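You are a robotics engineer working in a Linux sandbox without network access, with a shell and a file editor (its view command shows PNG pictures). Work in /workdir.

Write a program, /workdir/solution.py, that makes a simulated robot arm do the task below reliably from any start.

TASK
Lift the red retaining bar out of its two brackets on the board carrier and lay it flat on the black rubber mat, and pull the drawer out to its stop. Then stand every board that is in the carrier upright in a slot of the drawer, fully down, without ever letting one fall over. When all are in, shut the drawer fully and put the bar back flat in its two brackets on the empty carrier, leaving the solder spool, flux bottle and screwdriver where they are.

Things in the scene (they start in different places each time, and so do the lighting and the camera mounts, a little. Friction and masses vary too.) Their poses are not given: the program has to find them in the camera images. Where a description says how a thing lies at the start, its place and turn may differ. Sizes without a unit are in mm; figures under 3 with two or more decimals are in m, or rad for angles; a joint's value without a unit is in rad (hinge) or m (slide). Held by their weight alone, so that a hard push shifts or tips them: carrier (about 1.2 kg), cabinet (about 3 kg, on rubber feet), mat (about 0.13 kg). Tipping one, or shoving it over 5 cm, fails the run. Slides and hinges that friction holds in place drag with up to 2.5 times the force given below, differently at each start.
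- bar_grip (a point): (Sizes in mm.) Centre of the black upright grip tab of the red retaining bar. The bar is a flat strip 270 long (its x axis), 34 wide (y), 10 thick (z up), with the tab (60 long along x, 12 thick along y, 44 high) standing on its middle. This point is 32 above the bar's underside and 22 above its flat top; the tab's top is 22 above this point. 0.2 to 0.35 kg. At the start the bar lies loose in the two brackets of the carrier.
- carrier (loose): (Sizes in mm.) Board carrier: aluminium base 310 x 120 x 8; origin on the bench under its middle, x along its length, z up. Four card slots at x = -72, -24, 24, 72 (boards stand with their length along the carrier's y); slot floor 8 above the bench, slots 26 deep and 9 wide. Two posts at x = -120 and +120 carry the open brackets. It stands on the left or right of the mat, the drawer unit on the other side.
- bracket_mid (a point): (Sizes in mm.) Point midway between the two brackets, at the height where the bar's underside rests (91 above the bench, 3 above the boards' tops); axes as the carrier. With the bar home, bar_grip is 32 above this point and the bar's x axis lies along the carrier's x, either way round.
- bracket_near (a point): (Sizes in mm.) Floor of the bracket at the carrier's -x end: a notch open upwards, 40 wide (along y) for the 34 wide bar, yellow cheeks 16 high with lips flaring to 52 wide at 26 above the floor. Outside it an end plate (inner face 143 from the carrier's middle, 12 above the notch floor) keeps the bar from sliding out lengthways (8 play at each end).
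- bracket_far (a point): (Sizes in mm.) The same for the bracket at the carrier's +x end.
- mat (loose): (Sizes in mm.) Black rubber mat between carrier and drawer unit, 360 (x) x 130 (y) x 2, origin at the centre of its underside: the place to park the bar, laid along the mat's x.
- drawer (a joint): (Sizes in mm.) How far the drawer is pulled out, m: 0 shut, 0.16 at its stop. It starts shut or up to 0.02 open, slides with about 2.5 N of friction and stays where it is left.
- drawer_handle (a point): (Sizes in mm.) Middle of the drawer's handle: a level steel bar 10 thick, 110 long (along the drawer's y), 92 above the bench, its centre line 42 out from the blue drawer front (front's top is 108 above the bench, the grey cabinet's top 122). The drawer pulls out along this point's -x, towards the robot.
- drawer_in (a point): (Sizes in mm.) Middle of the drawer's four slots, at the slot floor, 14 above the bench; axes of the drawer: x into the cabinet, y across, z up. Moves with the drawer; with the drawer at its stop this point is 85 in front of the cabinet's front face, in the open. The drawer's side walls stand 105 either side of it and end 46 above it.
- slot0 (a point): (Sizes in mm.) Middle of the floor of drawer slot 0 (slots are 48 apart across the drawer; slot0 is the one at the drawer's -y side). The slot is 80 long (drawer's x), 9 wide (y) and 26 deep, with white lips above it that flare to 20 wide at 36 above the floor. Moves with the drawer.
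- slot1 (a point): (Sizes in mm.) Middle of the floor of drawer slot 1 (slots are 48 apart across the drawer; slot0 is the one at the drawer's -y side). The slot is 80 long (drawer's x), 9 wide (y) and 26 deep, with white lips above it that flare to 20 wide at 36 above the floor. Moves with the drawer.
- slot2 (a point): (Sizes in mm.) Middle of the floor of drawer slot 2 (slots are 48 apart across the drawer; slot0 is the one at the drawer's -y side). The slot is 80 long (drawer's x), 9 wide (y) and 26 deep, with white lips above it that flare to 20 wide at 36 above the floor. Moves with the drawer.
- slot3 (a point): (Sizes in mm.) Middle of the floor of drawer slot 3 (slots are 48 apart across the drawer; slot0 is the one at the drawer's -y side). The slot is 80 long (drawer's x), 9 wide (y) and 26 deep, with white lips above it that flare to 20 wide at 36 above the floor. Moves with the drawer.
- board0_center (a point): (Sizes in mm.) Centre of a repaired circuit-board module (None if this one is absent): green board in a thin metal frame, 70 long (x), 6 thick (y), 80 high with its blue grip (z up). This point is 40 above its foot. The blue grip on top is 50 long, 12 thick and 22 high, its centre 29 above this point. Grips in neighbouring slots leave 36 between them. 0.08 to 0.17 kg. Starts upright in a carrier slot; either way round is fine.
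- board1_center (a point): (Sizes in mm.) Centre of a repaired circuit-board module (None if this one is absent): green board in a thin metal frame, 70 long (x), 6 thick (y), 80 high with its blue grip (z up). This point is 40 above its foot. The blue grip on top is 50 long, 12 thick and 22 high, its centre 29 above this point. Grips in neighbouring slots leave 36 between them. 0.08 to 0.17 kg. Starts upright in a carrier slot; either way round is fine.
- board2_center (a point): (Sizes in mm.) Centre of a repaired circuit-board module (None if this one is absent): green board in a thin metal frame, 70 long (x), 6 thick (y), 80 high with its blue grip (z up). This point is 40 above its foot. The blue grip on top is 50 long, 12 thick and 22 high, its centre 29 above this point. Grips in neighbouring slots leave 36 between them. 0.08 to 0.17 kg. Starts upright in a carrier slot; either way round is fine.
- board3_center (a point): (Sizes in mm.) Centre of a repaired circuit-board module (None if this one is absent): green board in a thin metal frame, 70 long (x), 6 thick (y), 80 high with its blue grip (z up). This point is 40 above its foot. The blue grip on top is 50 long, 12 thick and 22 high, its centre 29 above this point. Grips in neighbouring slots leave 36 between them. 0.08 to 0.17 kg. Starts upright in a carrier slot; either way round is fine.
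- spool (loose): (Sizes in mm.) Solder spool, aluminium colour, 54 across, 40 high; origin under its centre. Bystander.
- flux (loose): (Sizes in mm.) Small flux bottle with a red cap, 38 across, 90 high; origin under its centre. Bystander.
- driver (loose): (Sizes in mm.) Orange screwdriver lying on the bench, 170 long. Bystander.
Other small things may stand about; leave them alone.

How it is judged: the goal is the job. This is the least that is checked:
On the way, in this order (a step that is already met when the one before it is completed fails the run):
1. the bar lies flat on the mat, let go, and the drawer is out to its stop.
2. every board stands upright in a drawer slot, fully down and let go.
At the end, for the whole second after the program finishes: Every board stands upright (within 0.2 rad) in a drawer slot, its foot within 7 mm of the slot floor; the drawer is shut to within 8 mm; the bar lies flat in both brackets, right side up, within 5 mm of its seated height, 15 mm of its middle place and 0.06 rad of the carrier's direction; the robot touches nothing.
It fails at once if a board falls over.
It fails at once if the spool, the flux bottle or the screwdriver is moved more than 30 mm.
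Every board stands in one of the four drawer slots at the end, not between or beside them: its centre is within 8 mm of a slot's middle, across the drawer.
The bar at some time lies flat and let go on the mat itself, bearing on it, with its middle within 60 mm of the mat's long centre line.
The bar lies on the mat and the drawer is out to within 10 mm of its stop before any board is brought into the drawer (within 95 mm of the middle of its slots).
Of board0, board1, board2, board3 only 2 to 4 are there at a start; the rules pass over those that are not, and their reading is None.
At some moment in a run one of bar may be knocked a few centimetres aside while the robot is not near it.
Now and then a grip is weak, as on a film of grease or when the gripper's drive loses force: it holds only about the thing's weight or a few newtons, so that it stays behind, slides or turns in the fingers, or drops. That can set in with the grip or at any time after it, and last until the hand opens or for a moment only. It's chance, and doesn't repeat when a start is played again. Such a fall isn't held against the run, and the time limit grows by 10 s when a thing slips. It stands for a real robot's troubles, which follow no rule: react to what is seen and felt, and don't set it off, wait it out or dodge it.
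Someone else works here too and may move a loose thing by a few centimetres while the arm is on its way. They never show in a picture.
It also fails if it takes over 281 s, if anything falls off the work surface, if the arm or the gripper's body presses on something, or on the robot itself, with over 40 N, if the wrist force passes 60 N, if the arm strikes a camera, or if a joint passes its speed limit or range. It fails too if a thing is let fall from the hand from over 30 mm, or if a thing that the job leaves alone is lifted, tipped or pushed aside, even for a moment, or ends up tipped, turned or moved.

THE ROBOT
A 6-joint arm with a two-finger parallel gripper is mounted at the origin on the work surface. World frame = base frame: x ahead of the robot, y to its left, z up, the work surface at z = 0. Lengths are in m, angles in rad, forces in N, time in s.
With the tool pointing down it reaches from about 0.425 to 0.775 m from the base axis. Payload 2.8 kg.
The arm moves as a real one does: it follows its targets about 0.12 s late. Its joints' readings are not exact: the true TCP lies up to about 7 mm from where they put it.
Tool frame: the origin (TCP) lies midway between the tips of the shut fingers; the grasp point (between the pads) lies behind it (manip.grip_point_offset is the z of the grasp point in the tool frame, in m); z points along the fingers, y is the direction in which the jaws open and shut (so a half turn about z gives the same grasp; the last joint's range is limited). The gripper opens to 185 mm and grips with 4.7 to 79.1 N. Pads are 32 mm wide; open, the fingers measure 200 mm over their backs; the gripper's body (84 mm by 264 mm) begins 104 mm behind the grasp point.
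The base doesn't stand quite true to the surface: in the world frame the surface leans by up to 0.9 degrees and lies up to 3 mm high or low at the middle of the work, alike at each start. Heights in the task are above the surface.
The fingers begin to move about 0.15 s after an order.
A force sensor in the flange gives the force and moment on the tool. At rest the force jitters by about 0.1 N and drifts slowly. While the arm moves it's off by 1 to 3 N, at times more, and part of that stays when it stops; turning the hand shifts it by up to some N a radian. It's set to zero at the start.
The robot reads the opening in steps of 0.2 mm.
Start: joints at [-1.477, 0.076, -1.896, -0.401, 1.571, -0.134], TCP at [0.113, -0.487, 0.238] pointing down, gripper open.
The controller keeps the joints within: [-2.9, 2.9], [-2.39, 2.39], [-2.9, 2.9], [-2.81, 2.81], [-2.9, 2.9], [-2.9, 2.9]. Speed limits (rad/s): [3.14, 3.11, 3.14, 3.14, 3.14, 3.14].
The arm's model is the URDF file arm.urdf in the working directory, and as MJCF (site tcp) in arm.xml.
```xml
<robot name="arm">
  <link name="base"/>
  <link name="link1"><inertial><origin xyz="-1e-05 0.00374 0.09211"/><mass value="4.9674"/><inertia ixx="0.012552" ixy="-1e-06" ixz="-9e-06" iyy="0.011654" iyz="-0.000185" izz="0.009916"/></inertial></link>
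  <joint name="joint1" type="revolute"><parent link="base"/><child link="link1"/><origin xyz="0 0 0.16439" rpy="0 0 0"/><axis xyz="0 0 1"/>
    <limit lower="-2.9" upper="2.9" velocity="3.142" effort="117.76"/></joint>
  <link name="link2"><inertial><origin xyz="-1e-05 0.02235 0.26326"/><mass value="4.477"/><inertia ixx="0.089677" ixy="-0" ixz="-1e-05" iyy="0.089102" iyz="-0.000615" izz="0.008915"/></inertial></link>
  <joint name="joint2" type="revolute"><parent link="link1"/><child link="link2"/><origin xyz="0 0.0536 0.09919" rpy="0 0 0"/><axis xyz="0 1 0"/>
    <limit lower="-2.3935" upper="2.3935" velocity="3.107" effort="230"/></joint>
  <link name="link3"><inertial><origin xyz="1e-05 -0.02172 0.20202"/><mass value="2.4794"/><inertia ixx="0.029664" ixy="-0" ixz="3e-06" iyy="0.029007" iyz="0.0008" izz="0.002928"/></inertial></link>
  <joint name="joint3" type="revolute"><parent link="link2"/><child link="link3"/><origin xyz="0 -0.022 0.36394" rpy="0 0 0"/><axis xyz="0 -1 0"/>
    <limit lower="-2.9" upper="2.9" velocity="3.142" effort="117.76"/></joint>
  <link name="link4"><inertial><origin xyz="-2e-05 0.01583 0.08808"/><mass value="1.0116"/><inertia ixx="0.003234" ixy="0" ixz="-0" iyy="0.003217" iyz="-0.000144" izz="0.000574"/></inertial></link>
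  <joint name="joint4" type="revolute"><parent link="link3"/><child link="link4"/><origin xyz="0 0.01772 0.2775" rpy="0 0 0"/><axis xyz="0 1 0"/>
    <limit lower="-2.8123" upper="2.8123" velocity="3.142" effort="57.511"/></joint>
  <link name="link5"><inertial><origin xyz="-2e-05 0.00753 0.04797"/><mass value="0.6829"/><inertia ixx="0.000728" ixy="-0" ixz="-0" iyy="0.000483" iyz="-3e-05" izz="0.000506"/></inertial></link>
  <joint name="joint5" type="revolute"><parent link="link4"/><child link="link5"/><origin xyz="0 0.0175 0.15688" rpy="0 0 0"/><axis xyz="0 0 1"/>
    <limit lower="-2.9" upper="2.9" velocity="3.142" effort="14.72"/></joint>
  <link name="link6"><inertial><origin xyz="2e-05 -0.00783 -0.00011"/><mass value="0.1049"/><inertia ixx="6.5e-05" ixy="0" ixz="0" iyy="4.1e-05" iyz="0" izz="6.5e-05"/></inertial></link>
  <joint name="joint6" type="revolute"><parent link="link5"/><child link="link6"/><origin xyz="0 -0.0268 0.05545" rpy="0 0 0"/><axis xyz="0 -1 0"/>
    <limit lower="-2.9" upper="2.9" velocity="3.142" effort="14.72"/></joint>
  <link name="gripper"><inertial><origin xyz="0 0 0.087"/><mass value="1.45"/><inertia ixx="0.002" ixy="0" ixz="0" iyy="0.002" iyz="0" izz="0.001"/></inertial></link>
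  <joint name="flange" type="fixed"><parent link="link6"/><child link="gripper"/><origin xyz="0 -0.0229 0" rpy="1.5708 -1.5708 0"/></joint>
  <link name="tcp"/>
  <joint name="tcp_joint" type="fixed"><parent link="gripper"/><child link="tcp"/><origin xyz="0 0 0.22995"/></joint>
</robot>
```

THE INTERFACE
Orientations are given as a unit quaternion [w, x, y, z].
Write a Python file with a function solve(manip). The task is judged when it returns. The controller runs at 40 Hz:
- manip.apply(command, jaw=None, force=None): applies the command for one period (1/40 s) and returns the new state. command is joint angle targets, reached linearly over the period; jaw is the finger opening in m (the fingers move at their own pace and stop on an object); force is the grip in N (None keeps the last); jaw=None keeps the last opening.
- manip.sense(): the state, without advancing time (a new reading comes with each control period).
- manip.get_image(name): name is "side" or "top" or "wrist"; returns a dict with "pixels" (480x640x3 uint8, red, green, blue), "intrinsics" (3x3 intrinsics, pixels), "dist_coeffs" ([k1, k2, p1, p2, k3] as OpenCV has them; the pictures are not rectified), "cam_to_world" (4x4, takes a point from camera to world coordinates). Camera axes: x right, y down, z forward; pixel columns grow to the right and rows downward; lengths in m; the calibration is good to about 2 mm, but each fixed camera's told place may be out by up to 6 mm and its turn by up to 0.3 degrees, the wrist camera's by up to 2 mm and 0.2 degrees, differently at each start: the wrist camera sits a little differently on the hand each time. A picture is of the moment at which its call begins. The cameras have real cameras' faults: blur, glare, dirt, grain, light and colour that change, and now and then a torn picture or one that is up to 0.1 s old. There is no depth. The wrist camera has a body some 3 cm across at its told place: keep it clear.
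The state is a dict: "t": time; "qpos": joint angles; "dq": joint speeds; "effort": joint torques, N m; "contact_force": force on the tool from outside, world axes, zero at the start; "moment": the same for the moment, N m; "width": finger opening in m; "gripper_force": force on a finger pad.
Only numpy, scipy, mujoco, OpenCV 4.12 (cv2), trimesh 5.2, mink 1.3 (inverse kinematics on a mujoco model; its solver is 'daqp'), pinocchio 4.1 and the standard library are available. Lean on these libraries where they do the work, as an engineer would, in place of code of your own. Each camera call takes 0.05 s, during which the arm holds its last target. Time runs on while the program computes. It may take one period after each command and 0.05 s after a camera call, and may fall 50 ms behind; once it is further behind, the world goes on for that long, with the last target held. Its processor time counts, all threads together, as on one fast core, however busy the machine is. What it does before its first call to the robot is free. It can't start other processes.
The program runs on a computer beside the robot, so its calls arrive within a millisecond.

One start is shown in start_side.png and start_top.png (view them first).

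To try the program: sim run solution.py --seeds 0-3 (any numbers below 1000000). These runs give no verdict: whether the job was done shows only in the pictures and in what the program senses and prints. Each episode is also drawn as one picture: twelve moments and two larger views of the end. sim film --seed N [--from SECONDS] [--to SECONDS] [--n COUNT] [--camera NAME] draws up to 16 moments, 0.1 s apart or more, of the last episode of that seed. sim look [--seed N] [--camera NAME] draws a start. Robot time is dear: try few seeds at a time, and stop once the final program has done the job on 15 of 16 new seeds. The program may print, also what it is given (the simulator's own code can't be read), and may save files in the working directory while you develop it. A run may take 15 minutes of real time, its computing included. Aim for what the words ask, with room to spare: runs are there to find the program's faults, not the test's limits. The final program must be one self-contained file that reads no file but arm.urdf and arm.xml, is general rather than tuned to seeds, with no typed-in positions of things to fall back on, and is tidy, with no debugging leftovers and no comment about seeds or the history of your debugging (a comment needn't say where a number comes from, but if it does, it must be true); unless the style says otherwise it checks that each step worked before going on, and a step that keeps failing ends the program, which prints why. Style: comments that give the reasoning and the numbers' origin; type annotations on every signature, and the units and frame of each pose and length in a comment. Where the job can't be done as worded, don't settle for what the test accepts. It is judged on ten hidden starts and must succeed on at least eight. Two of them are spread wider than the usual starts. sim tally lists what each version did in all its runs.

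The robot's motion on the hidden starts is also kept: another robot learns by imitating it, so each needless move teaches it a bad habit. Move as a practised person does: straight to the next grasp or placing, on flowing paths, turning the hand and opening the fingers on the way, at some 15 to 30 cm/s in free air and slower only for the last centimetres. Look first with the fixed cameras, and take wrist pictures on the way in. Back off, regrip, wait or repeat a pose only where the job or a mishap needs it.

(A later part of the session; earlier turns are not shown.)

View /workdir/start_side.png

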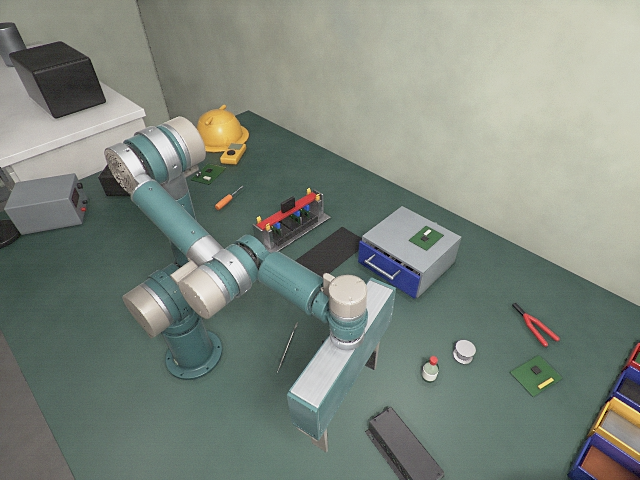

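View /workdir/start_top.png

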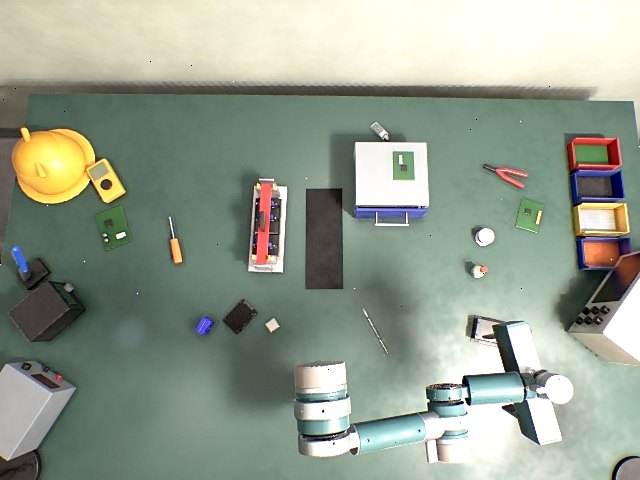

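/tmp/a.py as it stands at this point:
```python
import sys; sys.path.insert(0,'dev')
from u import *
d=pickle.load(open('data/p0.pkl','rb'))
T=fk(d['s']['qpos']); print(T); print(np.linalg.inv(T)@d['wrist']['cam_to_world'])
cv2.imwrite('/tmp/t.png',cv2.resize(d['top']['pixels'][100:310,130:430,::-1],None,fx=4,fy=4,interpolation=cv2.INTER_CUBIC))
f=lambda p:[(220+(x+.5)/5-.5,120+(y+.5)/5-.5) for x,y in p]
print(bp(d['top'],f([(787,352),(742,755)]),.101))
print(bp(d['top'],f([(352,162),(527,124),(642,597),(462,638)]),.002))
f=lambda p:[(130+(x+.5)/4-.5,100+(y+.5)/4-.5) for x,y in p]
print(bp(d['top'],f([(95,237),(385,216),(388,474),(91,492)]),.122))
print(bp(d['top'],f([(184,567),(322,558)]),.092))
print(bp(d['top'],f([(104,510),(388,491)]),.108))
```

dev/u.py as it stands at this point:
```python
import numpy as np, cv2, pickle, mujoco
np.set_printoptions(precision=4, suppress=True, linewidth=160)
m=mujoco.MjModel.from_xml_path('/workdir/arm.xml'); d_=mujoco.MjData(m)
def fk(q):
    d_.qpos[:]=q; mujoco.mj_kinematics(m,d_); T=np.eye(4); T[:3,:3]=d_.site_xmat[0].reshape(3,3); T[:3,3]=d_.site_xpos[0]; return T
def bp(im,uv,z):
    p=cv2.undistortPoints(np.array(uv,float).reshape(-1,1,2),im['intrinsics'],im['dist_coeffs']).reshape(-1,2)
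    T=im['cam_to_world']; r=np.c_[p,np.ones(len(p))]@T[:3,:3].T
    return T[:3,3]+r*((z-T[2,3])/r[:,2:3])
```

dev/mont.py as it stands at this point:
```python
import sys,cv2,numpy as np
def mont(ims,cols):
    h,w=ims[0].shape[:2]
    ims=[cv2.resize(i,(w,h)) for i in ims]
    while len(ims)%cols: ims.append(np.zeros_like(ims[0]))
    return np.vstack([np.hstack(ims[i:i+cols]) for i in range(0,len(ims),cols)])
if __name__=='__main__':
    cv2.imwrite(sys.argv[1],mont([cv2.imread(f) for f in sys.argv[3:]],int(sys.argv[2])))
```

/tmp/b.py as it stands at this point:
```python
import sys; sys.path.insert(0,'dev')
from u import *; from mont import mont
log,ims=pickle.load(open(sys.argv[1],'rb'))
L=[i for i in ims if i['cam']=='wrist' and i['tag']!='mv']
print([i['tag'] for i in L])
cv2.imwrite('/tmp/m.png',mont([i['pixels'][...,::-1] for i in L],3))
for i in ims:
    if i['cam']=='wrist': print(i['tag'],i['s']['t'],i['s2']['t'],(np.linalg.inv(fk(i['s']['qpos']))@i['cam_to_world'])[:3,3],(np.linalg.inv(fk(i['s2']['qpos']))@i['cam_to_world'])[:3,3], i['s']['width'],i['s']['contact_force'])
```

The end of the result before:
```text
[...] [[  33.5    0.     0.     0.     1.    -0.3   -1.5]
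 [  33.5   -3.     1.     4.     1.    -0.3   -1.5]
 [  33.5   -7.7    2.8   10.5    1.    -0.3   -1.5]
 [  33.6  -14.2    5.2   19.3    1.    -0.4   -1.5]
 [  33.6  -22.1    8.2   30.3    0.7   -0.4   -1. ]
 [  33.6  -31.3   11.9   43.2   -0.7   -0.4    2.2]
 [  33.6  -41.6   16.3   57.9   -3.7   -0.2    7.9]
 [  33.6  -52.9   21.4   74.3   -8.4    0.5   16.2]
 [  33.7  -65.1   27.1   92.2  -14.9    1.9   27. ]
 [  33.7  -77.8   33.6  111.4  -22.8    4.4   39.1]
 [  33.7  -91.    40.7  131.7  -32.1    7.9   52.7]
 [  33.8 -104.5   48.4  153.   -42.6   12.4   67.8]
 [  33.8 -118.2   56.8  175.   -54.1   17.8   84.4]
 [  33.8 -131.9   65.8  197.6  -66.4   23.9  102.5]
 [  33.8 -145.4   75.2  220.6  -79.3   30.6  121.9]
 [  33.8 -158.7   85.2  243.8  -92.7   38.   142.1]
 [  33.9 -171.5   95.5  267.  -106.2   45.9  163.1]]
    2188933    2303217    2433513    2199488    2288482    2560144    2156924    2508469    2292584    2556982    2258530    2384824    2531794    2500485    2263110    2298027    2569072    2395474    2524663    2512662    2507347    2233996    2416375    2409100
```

```bash
cd /workdir; cat > dev/vis.py <<'E'
# ----------------------------------------------------------------------------- poses
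def pose(position: Sequence[float], yaw: float = 0.0) -> Array:
    """Level pose (4x4) from a position (m) and a turn about z (rad)."""
    matrix = np.eye(4)
    matrix[:2, :2] = [[np.cos(yaw), -np.sin(yaw)], [np.sin(yaw), np.cos(yaw)]]
    matrix[:3, 3] = position
    return matrix


def yaw_of(matrix: Array) -> float:
    """Heading (rad) of a pose's x axis in its parent frame."""
    return float(np.arctan2(matrix[1, 0], matrix[0, 0]))


def transform(matrix: Array, points: Array | Sequence[float]) -> Array:
    """Points (m) given in a pose's own frame, expressed in its parent frame."""
    return np.asarray(points) @ matrix[:3, :3].T + matrix[:3, 3]


# ----------------------------------------------------------------------------- shapes
# Weights on (red, green, blue) under which a part is brighter than what lies round it. Differences of
# channels cancel glare and shade; the bench is green, so bare metal stands out best in the red channel.
RED, BLUE, YELLOW, BRIGHT, DARK, NOT_RED = range(6)
CONTRASTS = np.array([[1, -1, 0], [-.3, -.7, 1], [.6, .4, -1], [.7, .15, .15], [-.15, -.7, -.15], [-1, 1, 0]], np.float32)


@dataclass
class Block:
    """An upright box in a thing's own frame. It hides what is behind it; if it has a colour its outline is tracked."""
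    x: tuple[float, float]  # mm
    y: tuple[float, float]  # mm
    z: tuple[float, float]  # mm
    colour: int | None = None
    sides: str = "xXyY"  # sides whose outline is used: x is the -x side, X the +x side, likewise y
    foot: bool = True  # whether the lower edges are used too


class Shape:
    """Points on the level edges of a thing's blocks, all in m in the thing's own frame."""

    def __init__(self, blocks: Sequence[Block], spacing: float = 0.006) -> None:
        self.boxes = np.array([[b.x, b.y, b.z] for b in blocks]) * MM  # block, axis, low/high
        rows = []
        for n,(block, box) in enumerate(zip(blocks, self.boxes)):
            for side in block.sides if block.colour is not None else "":
                axis, end = "xy".index(side.lower()), int(side.isupper())
                low, high = box[1 - axis]
                count = max(3, round((high - low) / spacing))
                # A side's top edge is on the outline when the side faces away from the camera, else its lower edge.
                for height, faces in [(box[2, 1], -1), (box[2, 0], 1)][:1 + block.foot]:
                    row = np.zeros((count, 9))
                    row[:, axis] = box[axis, end]
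                    row[:, 1 - axis] = low + (high - low) * (np.arange(count) + 1) / (count + 1)
                    row[:, 2], row[:, 3 + axis], row[:, 6], row[:, 7] = height, 2 * end - 1, faces if box[2,1]>box[2,0] else 0, block.colour
                    row[:, 8] = n*8+"xXyY".index(side)*2+(faces>0)
                    rows.append(row)
                    if box[2,1]==box[2,0]: break
        table = np.vstack(rows) if rows else np.zeros((0, 9))
        self.points, self.outward, self.faces, self.colour = table[:, :3], table[:, 3:6], table[:, 6], table[:, 7].astype(int)
        self.tag = table[:, 8].astype(int)

    def hides(self, eye: Array, points: Array, margin: float) -> Array:
        """Which points the blocks, grown by margin, hide from the eye (slab test; all in m, own frame)."""
        rays = (eye - points)[:, None, :] + 1e-12
        low = (self.boxes[:, :, 0] - margin - points[:, None, :]) / rays
        high = (self.boxes[:, :, 1] + margin - points[:, None, :]) / rays
        enter, leave = np.minimum(low, high).max(2), np.maximum(low, high).min(2)
        return ((enter < leave) & (leave > 0) & (enter < 1)).any(1)


class Picture:
    """A rectified camera picture, and the shapes (with world poses) known to stand in front of the scene."""

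    def __init__(self, shot: dict, screens: Sequence[tuple[Shape, Array]] = ()) -> None:
        pixels = shot["pixels"]
        if np.any(shot["dist_coeffs"]):
            pixels = cv2.undistort(pixels, shot["intrinsics"], shot["dist_coeffs"])
        self.pixels = cv2.GaussianBlur(pixels.astype(np.float32), (5, 5), 0.8)
        self.eye = shot["cam_to_world"][:3, 3]  # m, world
        self.projection = shot["intrinsics"] @ np.linalg.inv(shot["cam_to_world"])[:3]  # world m -> pixels
        self.screens = list(screens)

    def project(self, points: Array) -> Array:
        """Pixel coordinates of world points (m)."""
        image = points @ self.projection[:, :3].T + self.projection[:, 3]
        return image[..., :2] / image[..., 2:]

    def sample(self, where: Array) -> Array:
        """Colours at an (n, m, 2) array of pixel coordinates."""
        return cv2.remap(self.pixels, where.astype(np.float32), None, cv2.INTER_LINEAR, borderMode=cv2.BORDER_REPLICATE)

    def outline(self, shape: Shape, at: Array, screened: bool = True) -> Array:
        """Indices of the shape's edge points that show as its outline when it stands at a world pose."""
        eye = transform(np.linalg.inv(at), self.eye)
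        index = np.flatnonzero(np.einsum("ij,ij->i", eye - shape.points, shape.outward) * shape.faces >= 0)
        index = index[~shape.hides(eye, shape.points[index], -0.2 * MM)]
        if not screened:
            return index
        world = transform(at, shape.points[index])
        pixels = self.project(world)
        seen = ((pixels > 5) & (pixels < np.array(self.pixels.shape[1::-1]) - 6)).all(1)
        for screen, place in self.screens:
            local = np.linalg.inv(place)
            seen &= ~screen.hides(transform(local, self.eye), transform(local, world), 1.5 * MM)
        return index[seen]


def search(picture: Picture, shape: Shape, guess: Array, reach: tuple[float, float], turn: float, cell: float) -> Array:
    """Best world pose of a shape within reach (m, along the guess's x and y) and turn (rad) of a guess.

    The picture is warped to a plan view (cell m per pixel) at the height of each group of edges. There a shift
    of the shape is a shift of pixels, so all places are scored at once. Each edge point's vote is capped, so
    that a whole faint outline beats a piece of a strong one.
    """
    index = picture.outline(shape, guess, screened=False)
    index = index[::max(1, len(index) // 150)]
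    points, outward = shape.points[index], shape.outward[index]
    radius = np.linalg.norm(points[:, :2], axis=1).max()
    steps = np.ceil(np.array(reach) / cell).astype(int)
    half = steps + int(radius / cell) + 2
    layers, layer_of = np.unique(np.c_[points[:, 2], shape.colour[index]], axis=0, return_inverse=True)
    votes = []
    for height, colour in layers:
        plan = np.array([[cell, 0, -half[0] * cell], [0, cell, -half[1] * cell], [0, 0, height], [0, 0, 1]])
        view = cv2.warpPerspective(picture.pixels, picture.projection @ guess @ plan, tuple(2 * half + 1),
                                   flags=cv2.INTER_LINEAR | cv2.WARP_INVERSE_MAP, borderMode=cv2.BORDER_REPLICATE)
        view = view @ CONTRASTS[int(colour)]
        for along_x in (1, 0):
            slope = cv2.Sobel(view, cv2.CV_32F, along_x, 1 - along_x, scale=0.25)
            slope = (100 * slope / (np.abs(slope) + 20)).astype(np.int8)
            votes += [slope, -slope]
    windows = sliding_window_view(np.array(votes), tuple(2 * steps[::-1] + 1), axis=(1, 2))
    plane = 4 * layer_of + 2 * (outward[:, 1] != 0) + (outward.sum(1) > 0)
    best = (-np.inf, guess)
    for yaw in np.linspace(-turn, turn, 2 * int(np.ceil(turn * radius / (1.5 * cell))) + 1):
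        cells = np.rint(transform(pose((0, 0, 0), yaw), points)[:, :2] / cell).astype(int) + half - steps
        score = windows[plane, cells[:, 1], cells[:, 0]].sum(0, dtype=np.int16)
        row, column = np.unravel_index(score.argmax(), score.shape)
        if score[row, column] > best[0]:
            best = (score[row, column], guess @ pose(((column - steps[0]) * cell, (row - steps[1]) * cell, 0), yaw))
    return best[1]


@dataclass
class Fit:
    """Result of fitting a shape to a picture."""
    pose: Array  # world, m
    support: float  # share of the outline in view that lies on an edge of the picture
    spread: Array  # standard deviation of the origin along the shape's x, y, z (m)
    dbg: object = None


def refine(picture: Picture, shape: Shape, guess: Array, freedom: Sequence[float],
           ranges: Sequence[int] = (9, 5, 3)) -> Fit:
    """Fit a shape's outline to the picture's edges, looking for them within shrinking ranges (pixels).

    freedom is the prior's standard deviation about the guess: x, y, z (m), roll, pitch, yaw (rad), own frame.
    A seventh unknown is how many pixels blur and overexposure swell the outline.
    """
    prior = np.diag(1 / np.r_[freedom, 0.4] ** 2)
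    state, current = np.zeros(7), guess
    for span in ranges:
        index = picture.outline(shape, current)
        if len(index) < 8:
            return Fit(guess, 0.0, np.array(freedom[:3]))
        points, outward = shape.points[index], shape.outward[index]
        camera = picture.projection @ current
        image = points @ camera[:, :3].T + camera[:, 3]
        pixels = image[:, :2] / image[:, 2:]
        slope = (camera[None, :2, :3] - pixels[:, :, None] * camera[2, :3]) / image[:, 2, None, None]  # pixels per m
        along = np.einsum("nij,nj->ni", slope, np.cross(outward, (0, 0, 1)))
        normal = along[:, ::-1] * (1, -1) / np.linalg.norm(along, axis=1, keepdims=True)
        normal *= np.sign(np.einsum("ni,nij,nj->n", normal, slope, outward))[:, None]

        # The edge is the steepest fall of the part's contrast on the way out, nearer ones preferred.
        offsets = np.arange(-span - 3, span + 4)
        profile = np.einsum("nkc,nc->nk", picture.sample(pixels[:, None] + offsets[:, None] * normal[:, None]),
                            CONTRASTS[shape.colour[index]])
        fall = np.maximum(profile[:, :-2] - profile[:, 2:], 0)
        peak = 2 + (fall[:, 2:-2] * (1 - 0.5 * (offsets[3:-3] / span) ** 2)).argmax(1)
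        near = np.take_along_axis(fall, peak[:, None] + np.arange(-2, 3), 1)
        strength = near[:, 2]
        cap = np.maximum(near - 0.5 * strength[:, None], 0) + 1e-6
        found = offsets[1 + peak] + cap @ np.arange(-2, 3) / cap.sum(1)
        trust = np.clip((strength - 3) / 9, 0, 1)

        pull = np.einsum("ni,nij->nj", normal, slope)
        jacobian = np.c_[pull, np.cross(points, pull), np.ones(len(index))]
        step = np.zeros(7)
        for scale in np.geomspace(span / 2, 0.7, 5):  # Cauchy weights, tightened gradually
            error = found - state[6] - jacobian @ step
            weight = trust / (1 + (error / scale) ** 2)
            information = jacobian.T @ (jacobian * weight[:, None]) + prior
            step = np.linalg.solve(information, jacobian.T @ (weight * (found - state[6])) - prior @ state)
        error = found - state[6] - jacobian @ step
        state += step
        change = pose(step[:3])
        change[:3, :3] = cv2.Rodrigues(step[3:6])[0]
        current = current @ change
    support = float(np.mean((np.abs(error) < 1.5) & (trust > 0.3)))
    return Fit(current, support, np.sqrt(np.diag(np.linalg.inv(information))[:3]),
               (index, pixels, normal, found, error, trust, np.einsum('ni,ni->n',pull,outward), state))
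E
cat > dev/head.py <<'E'
from __future__ import annotations
from collections.abc import Callable, Sequence
from dataclasses import dataclass
import cv2, numpy as np
from numpy.lib.stride_tricks import sliding_window_view
Array=np.ndarray; MM=1e-3
E
cat > dev/shapes.py <<'E'
def both(block: Block, axes: str) -> list[Block]:
    """A block and its mirror images across the given axes."""
    blocks = [block]
    for axis in axes:
        swap = str.maketrans(axis + axis.upper(), axis.upper() + axis)
        blocks += [replace(b, sides=b.sides.translate(swap), **{axis: tuple(-v for v in getattr(b, axis)[::-1])})
                   for b in blocks]
    return blocks

PITCH=(-72,-24,24,72)
BAR = Shape([Block((-135, 135), (-17, 17), (0, 10), RED), Block((-30, 30), (-6, 6), (10, 54), NOT_RED, foot=False)],.005)
MAT = Shape([Block((-180, 180), (-65, 65), (2, 2), DARK)], 0.01)
CARRIER = Shape([Block((-155, 155), (-60, 60), (0, 8), BRIGHT), Block((-96, 96), (-45, 45), (8, 34), DARK, foot=False),
   *both(Block((112,128),(-34,34),(8,91)),'x'), *both(Block((143,149),(-26,26),(8,112)),'x'),
   *both(Block((112,128),(26,30),(117,117),YELLOW,'xXY'),'xy')])
GRIP = Shape([Block((-25,25),(-6,6),(58,80),BLUE)],.002)
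# drawer frame: origin drawer_in projected to the bench
FRONT=[Block((-85,-77),(-116,116),(10,108),BLUE), Block((-132,-122),(-55,55),(92,92),BRIGHT,'xX'), *both(Block((-120,-88),(46,54),(92,92),BRIGHT,'yY'),'y')]
DRAWER=Shape(FRONT)
LIPS=[b for y in PITCH for b in (Block((-40,40),(y+4.5,y+6),(40,40),BRIGHT,'y'),Block((-40,40),(y-6,y-4.5),(40,40),BRIGHT,'Y'),Block((-40,40),(y+8,y+12.5),(50,50),BRIGHT,'xXY'),Block((-40,40),(y-12.5,y-8),(50,50),BRIGHT,'xXy'))]
RACK=Shape([*FRONT,*LIPS,Block((-44,44),(-100,100),(14,40),DARK,'xX',foot=False),*both(Block((-70,80),(105,109),(60,60),BRIGHT,'Y'),'y')],.008)
CABINET=Shape([Block((0,218),(-122,122),(122,122),BRIGHT)],.008)
def hand(width):
    w=width*500
    return Shape([*both(Block((-16,16),(w,w+8),(-50,0)),'y'),*both(Block((-16,16),(w,w+12),(-115,-50)),'y'),Block((-42,42),(-132,132),(-200,-110))])
E
cat > dev/dv.py <<'E'
import sys; sys.path.insert(0,'/workdir/dev')
from u import *; from mont import mont
from dataclasses import replace
import time,glob
for f in ('head','vis','shapes'): exec(open(f'/workdir/dev/{f}.py').read())
cv2.setNumThreads(1)
def pic(im,extra=()):
    return Picture(im,[(hand(im['s']['width']),fk(im['s']['qpos'])),*extra] if im.get('cam')=='wrist' else list(extra))
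def desc(f): 
    T=f.pose; return 'xyz %7.1f %7.1f %6.1f yaw %7.4f tilt %6.3f %6.3f sup %.2f n %d sd %s swell %.2f'%(*T[:3,3]*1000,yaw_of(T),T[0,2],T[1,2],f.support,len(f.dbg[0]) if f.dbg else 0,(f.spread*1000).round(2),f.dbg[7][6] if f.dbg else 0)
def draw(p,fits,k=2):
    im=cv2.resize(p.pixels[...,::-1].clip(0,255).astype(np.uint8),None,fx=k,fy=k,interpolation=cv2.INTER_CUBIC)
    for f in fits:
        if not f.dbg: continue
        idx,px,n,found,err,trust=f.dbg[:6]
        for a,b,e,t in zip(px+n*(found-err)[:,None],px+n*found[:,None],err,trust):
            cv2.circle(im,tuple(np.rint(((a+.5)*k-.5)*16).astype(int)),24,(0,255,0) if abs(e)<1.5 and t>.3 else (255,0,255),-1,cv2.LINE_AA,4)
    return im
def edges(shape,f,acc):
    idx,px,n,found,err,trust,sc,_=f.dbg
    for t in np.unique(shape.tag[idx]):
        k=(shape.tag[idx]==t)&(trust>.3)
        if k.sum()>=2: acc.setdefault('%d%s%s'%(t//8,'xXyY'[t%8//2],'tb'[t%2]),[]).append(round(float(np.median(err[k]/sc[k])*1000),1))
FREE=(.03,.03,.01,.01,.01,.1)
E
cat > /tmp/d.py <<'E'
exec(open('/workdir/dev/dv.py').read())
I={i['tag']:i for f in ('p1','p2') for i in pickle.load(open(f'data/{f}.pkl','rb'))[1]}
out=[]
def run(name,shape,g,tags,ex=lambda t:(),show=()):
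    acc={}
    for t in tags:
        t0=time.process_time(); p=pic(I[t],ex(t)); g2=search(p,shape,g,(.06,.06),.2,.003); t1=time.process_time(); f=refine(p,shape,g2,FREE); t2=time.process_time()
        print(name,'%-9s'%t,desc(f),'%.0f %.0f ms'%((t1-t0)*1e3,(t2-t1)*1e3)); edges(shape,f,acc)
        if t in show: out.append(draw(p,[f],1.5))
    print(acc)
bar=pose((.538,-.172,.088),-.132)
run('bar',BAR,bar,['bar26','bar19','bar15','bar22r','bargrasp0'],show=['bar19'])
run('car',CARRIER,pose((.538,-.172,0),-.132),['bar26','bar19','bar22r','car20','car12','car7','blift'],lambda t:[(BAR,bar)] if t[:3]=='bar' else [],show=['car20'])
run('drw',DRAWER,pose((.63,.42,0),.07),['h26','h16','h20r'],show=['h26'])
run('cab',CABINET,pose((.56,.415,0),.07),['h26','h16','h20r','dr20r','dr20','dr14'],show=['h20r'])
run('rack',RACK,pose((.46,.41,0),.07),['hopenup','dr20r','dr20','dr14','bover','bover2'],show=['dr20r','dr14'])
cv2.imwrite('/tmp/m.png',mont(out,2))
E
python /tmp/d.py
```

View /tmp/m.png

```text
bar bar26     xyz   533.6  -171.6   95.8 yaw -0.1306 tilt -0.001 -0.008 sup 0.96 n 74 sd [0.79 0.23 5.53] swell 0.12 54 6 ms
bar bar19     xyz   533.8  -171.9   94.2 yaw -0.1301 tilt  0.000 -0.007 sup 0.90 n 62 sd [0.72 0.25 4.17] swell 0.07 16 4 ms
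bar bar15     xyz   533.5  -172.1   94.5 yaw -0.1315 tilt  0.001 -0.004 sup 0.88 n 56 sd [0.67 0.25 3.29] swell 0.08 58 5 ms
bar bar22r    xyz   535.9  -171.8   86.6 yaw -0.1360 tilt  0.004 -0.001 sup 0.93 n 74 sd [0.21 0.39 0.82] swell -0.11 11 8 ms
bar bargrasp0 xyz   585.5  -179.3   95.1 yaw -0.1366 tilt  0.000 -0.000 sup 0.62 n 55 sd [30.    0.18  2.4 ] swell 0.06 10 7 ms
{'0Xt': [0.0, 0.0, 0.0, 0.0], '0yt': [0.0, -0.0, -0.0, -0.2], '0Yt': [0.0, 0.1, 0.0, 0.0], '1Yt': [-0.1, -0.1], '0xt': [0.0], '0Yb': [0.1], '1xt': [-1.6], '1Xt': [-0.1]}
car bar26     xyz   539.4  -171.0   -1.2 yaw -0.1462 tilt -0.005  0.010 sup 0.88 n 144 sd [0.34 0.17 2.41] swell -0.31 15 10 ms
car bar19     xyz   539.5  -171.3   -2.8 yaw -0.1459 tilt -0.003  0.018 sup 0.87 n 132 sd [0.31 0.16 1.83] swell -0.30 11 8 ms
car bar22r    xyz   539.9  -171.7   -6.7 yaw -0.1435 tilt  0.001 -0.013 sup 0.83 n 92 sd [0.22 0.33 0.89] swell 0.23 12 6 ms
car car20     xyz   538.2  -171.1   13.3 yaw -0.1423 tilt  0.002  0.004 sup 0.67 n 102 sd [0.29 0.35 1.62] swell 0.07 11 6 ms
car car12     xyz   535.6  -171.2   -0.7 yaw -0.1416 tilt -0.000 -0.003 sup 0.76 n 96 sd [0.19 0.29 0.61] swell -0.01 10 7 ms
car car7      xyz   535.3  -171.2   -3.4 yaw -0.1416 tilt -0.015 -0.010 sup 0.86 n 76 sd [0.28 0.25 0.72] swell 0.03 12 7 ms
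car blift     xyz   534.3  -170.4   10.4 yaw -0.1308 tilt  0.002  0.001 sup 0.71 n 102 sd [0.25 0.35 1.46] swell 0.05 9 6 ms
{'0Xt': [-0.0, -0.1, 0.1, 0.0, 0.0], '0yt': [0.3, 0.2], '0Yt': [0.2, 0.1], '1Xt': [3.9, 3.5, 1.8, 1.8], '1yt': [-0.6, -0.4], '1Yt': [-0.4, -0.4], '6Yt': [-1.9, 0.0, 0.2, 0.2, 0.1], '8xt': [0.1, 0.0], '8Xt': [0.1, 0.1], '8yt': [-1.7, -0.8], '0xt': [0.1, -2.9], '0Yb': [0.0, -0.0, -0.0, 0.0, -0.0], '1xt': [3.4, 0.0, 0.0, 0.1, 0.1], '6xt': [0.9], '6Xt': [-0.1, -0.0], '7xt': [-0.4], '7Yt': [-0.2, -0.1, -0.3, -0.1]}
drw h26       xyz   632.6   418.6   10.5 yaw  0.0696 tilt -0.020 -0.001 sup 0.82 n 85 sd [0.4  1.07 2.46] swell -0.81 8 4 ms
drw h16       xyz   635.3   419.2   13.1 yaw  0.0710 tilt -0.043 -0.003 sup 0.84 n 69 sd [0.33 1.05 1.49] swell -1.12 8 5 ms
drw h20r      xyz   623.0   418.3   -0.2 yaw  0.0716 tilt  0.041  0.004 sup 0.96 n 120 sd [0.2  0.72 0.68] swell -1.36 9 5 ms
{'0xb': [-0.2, -0.1], '0Xt': [-0.1, -0.1], '0Yt': [2.2, 1.4, 2.4], '1xt': [-0.1, 0.0], '1Xt': [-3.1, 0.0], '2yt': [0.1, -0.1, -0.0], '2Yt': [-0.1, -0.2, -0.1], '0xt': [-0.0], '0Xb': [-0.1], '0yt': [0.5], '3yt': [-0.5], '3Yt': [-0.1]}
cab h26       xyz   560.8   412.1   -0.0 yaw  0.0683 tilt -0.003 -0.002 sup 1.00 n 39 sd [1.61 1.81 9.98] swell 0.01 6 3 ms
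cab h16       xyz   561.1   412.2    0.0 yaw  0.0678 tilt -0.002 -0.002 sup 1.00 n 28 sd [1.89 2.24 9.96] swell 0.01 6 4 ms
cab h20r      xyz   554.1   414.7   -5.1 yaw  0.0715 tilt  0.004  0.000 sup 0.89 n 54 sd [0.9  0.75 0.74] swell -0.01 7 4 ms
cab dr20r     xyz   546.6   410.8    0.0 yaw  0.0723 tilt  0.000  0.000 sup 1.00 n 27 sd [3.03 2.01 9.94] swell -0.00 8 4 ms
cab dr20      xyz   507.5   411.9   -4.7 yaw  0.0662 tilt  0.005  0.000 sup 0.75 n 52 sd [1.08 0.77 0.85] swell -0.00 8 4 ms
cab dr14      xyz   514.2   408.1   -5.3 yaw  0.1418 tilt -0.001 -0.000 sup 0.21 n 48 sd [1.21 0.71 0.82] swell -0.01 6 4 ms
{'0xt': [0.1, 0.0, 0.0, 0.0, 0.0, 0.1], '0Yt': [-0.0, 0.0, -0.0, 0.0, -0.1, -0.1], '0yt': [0.0, -0.0, -0.0]}
rack hopenup   xyz   457.7   407.4    3.8 yaw  0.0683 tilt  0.022  0.001 sup 0.72 n 208 sd [0.4  0.24 0.69] swell 1.07 13 10 ms
rack dr20r     xyz   458.4   407.7    3.0 yaw  0.0676 tilt  0.026  0.009 sup 0.79 n 239 sd [0.25 0.26 0.56] swell 0.58 14 11 ms
rack dr20      xyz   460.3   408.9    3.0 yaw  0.0677 tilt -0.004 -0.008 sup 0.99 n 177 sd [0.46 0.24 0.43] swell 0.52 16 11 ms
rack dr14      xyz   460.5   408.7    2.5 yaw  0.0689 tilt -0.007 -0.007 sup 1.00 n 140 sd [0.44 0.21 0.39] swell 0.39 12 8 ms
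rack bover     xyz   460.1   408.9    2.8 yaw  0.0682 tilt -0.005 -0.008 sup 0.94 n 176 sd [0.47 0.24 0.44] swell 0.49 13 9 ms
rack bover2    xyz   460.5   408.8    2.6 yaw  0.0686 tilt -0.005 -0.008 sup 0.92 n 132 sd [0.44 0.21 0.41] swell 0.37 12 8 ms
{'0Xt': [0.1], '0Yt': [0.3, 0.2], '1xt': [-3.3, -2.3], '1Xt': [-2.4, -2.5], '2yt': [0.2, 0.0], '2Yt': [-1.6, -2.9], '10xt': [0.6, -0.4], '10Xt': [-1.3, -0.2, 0.1, 0.0, 0.0, 0.1], '10Yt': [0.6, -0.0, 0.1, 0.1, 0.1, 0.2], '12yt': [0.1, 0.1, 0.1, 0.0, -1.8, 0.0], '13Yt': [-0.8, -1.3, -0.3, -0.2, -1.1, -0.2], '14xt': [0.5, 0.0], '14Yt': [0.1, 0.2, -0.0, -0.1, -0.0, -0.0], '15xt': [0.2, -0.2], '15yt': [-0.3, 0.2, 0.2, 0.2, 0.2, 0.2], '16yt': [-0.0, -0.1, -0.3, -0.3, -0.2, -1.3], '17Yt': [-1.4, -1.0, -0.7, -0.5, -0.5, -0.3], '18xt': [0.1, 0.2], '18Yt': [-0.3, -0.1, -0.0, -0.1, -0.0, -0.3], '19xt': [0.2, 0.3], '19yt': [0.3, 0.5, 0.5, 0.5, 0.5, 0.1], '20Xt': [-0.0, 0.1], '21Yt': [0.3, 0.6, 0.4, 0.3, 0.4, 0.2], '0xt': [-0.2], '8yt': [-0.5, -0.0, -0.0, -0.1, 0.1], '14Xt': [-0.1, 0.1, 0.1, 0.0, -0.0], '15Xt': [-0.0, -0.2, -0.1, -0.1, -0.1], '18Xt': [-0.0, -0.1, -0.1, -0.1, 0.0], '19Xt': [0.2, 0.1, 0.1, 0.0, 0.1], '20xt': [0.6], '4yt': [-0.2, -0.2, -0.3, -0.1], '5Yt': [-0.3, -0.2, -0.0, 0.2], '6Xt': [0.3, 0.2, 0.3, 0.2], '6Yt': [0.6, 0.6, 0.6, 0.8], '7Xt': [-0.0, -0.0, -0.1, -0.2], '7yt': [-0.4, -0.5, -0.4, -0.6], '9Yt': [0.1, 0.1, -0.2, -0.3], '11Xt': [0.1, 0.0, 0.1, 0.2], '11yt': [0.1, 0.0, 0.1, -0.0], '22yt': [0.2, 0.2, 0.2, 0.1]}
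```

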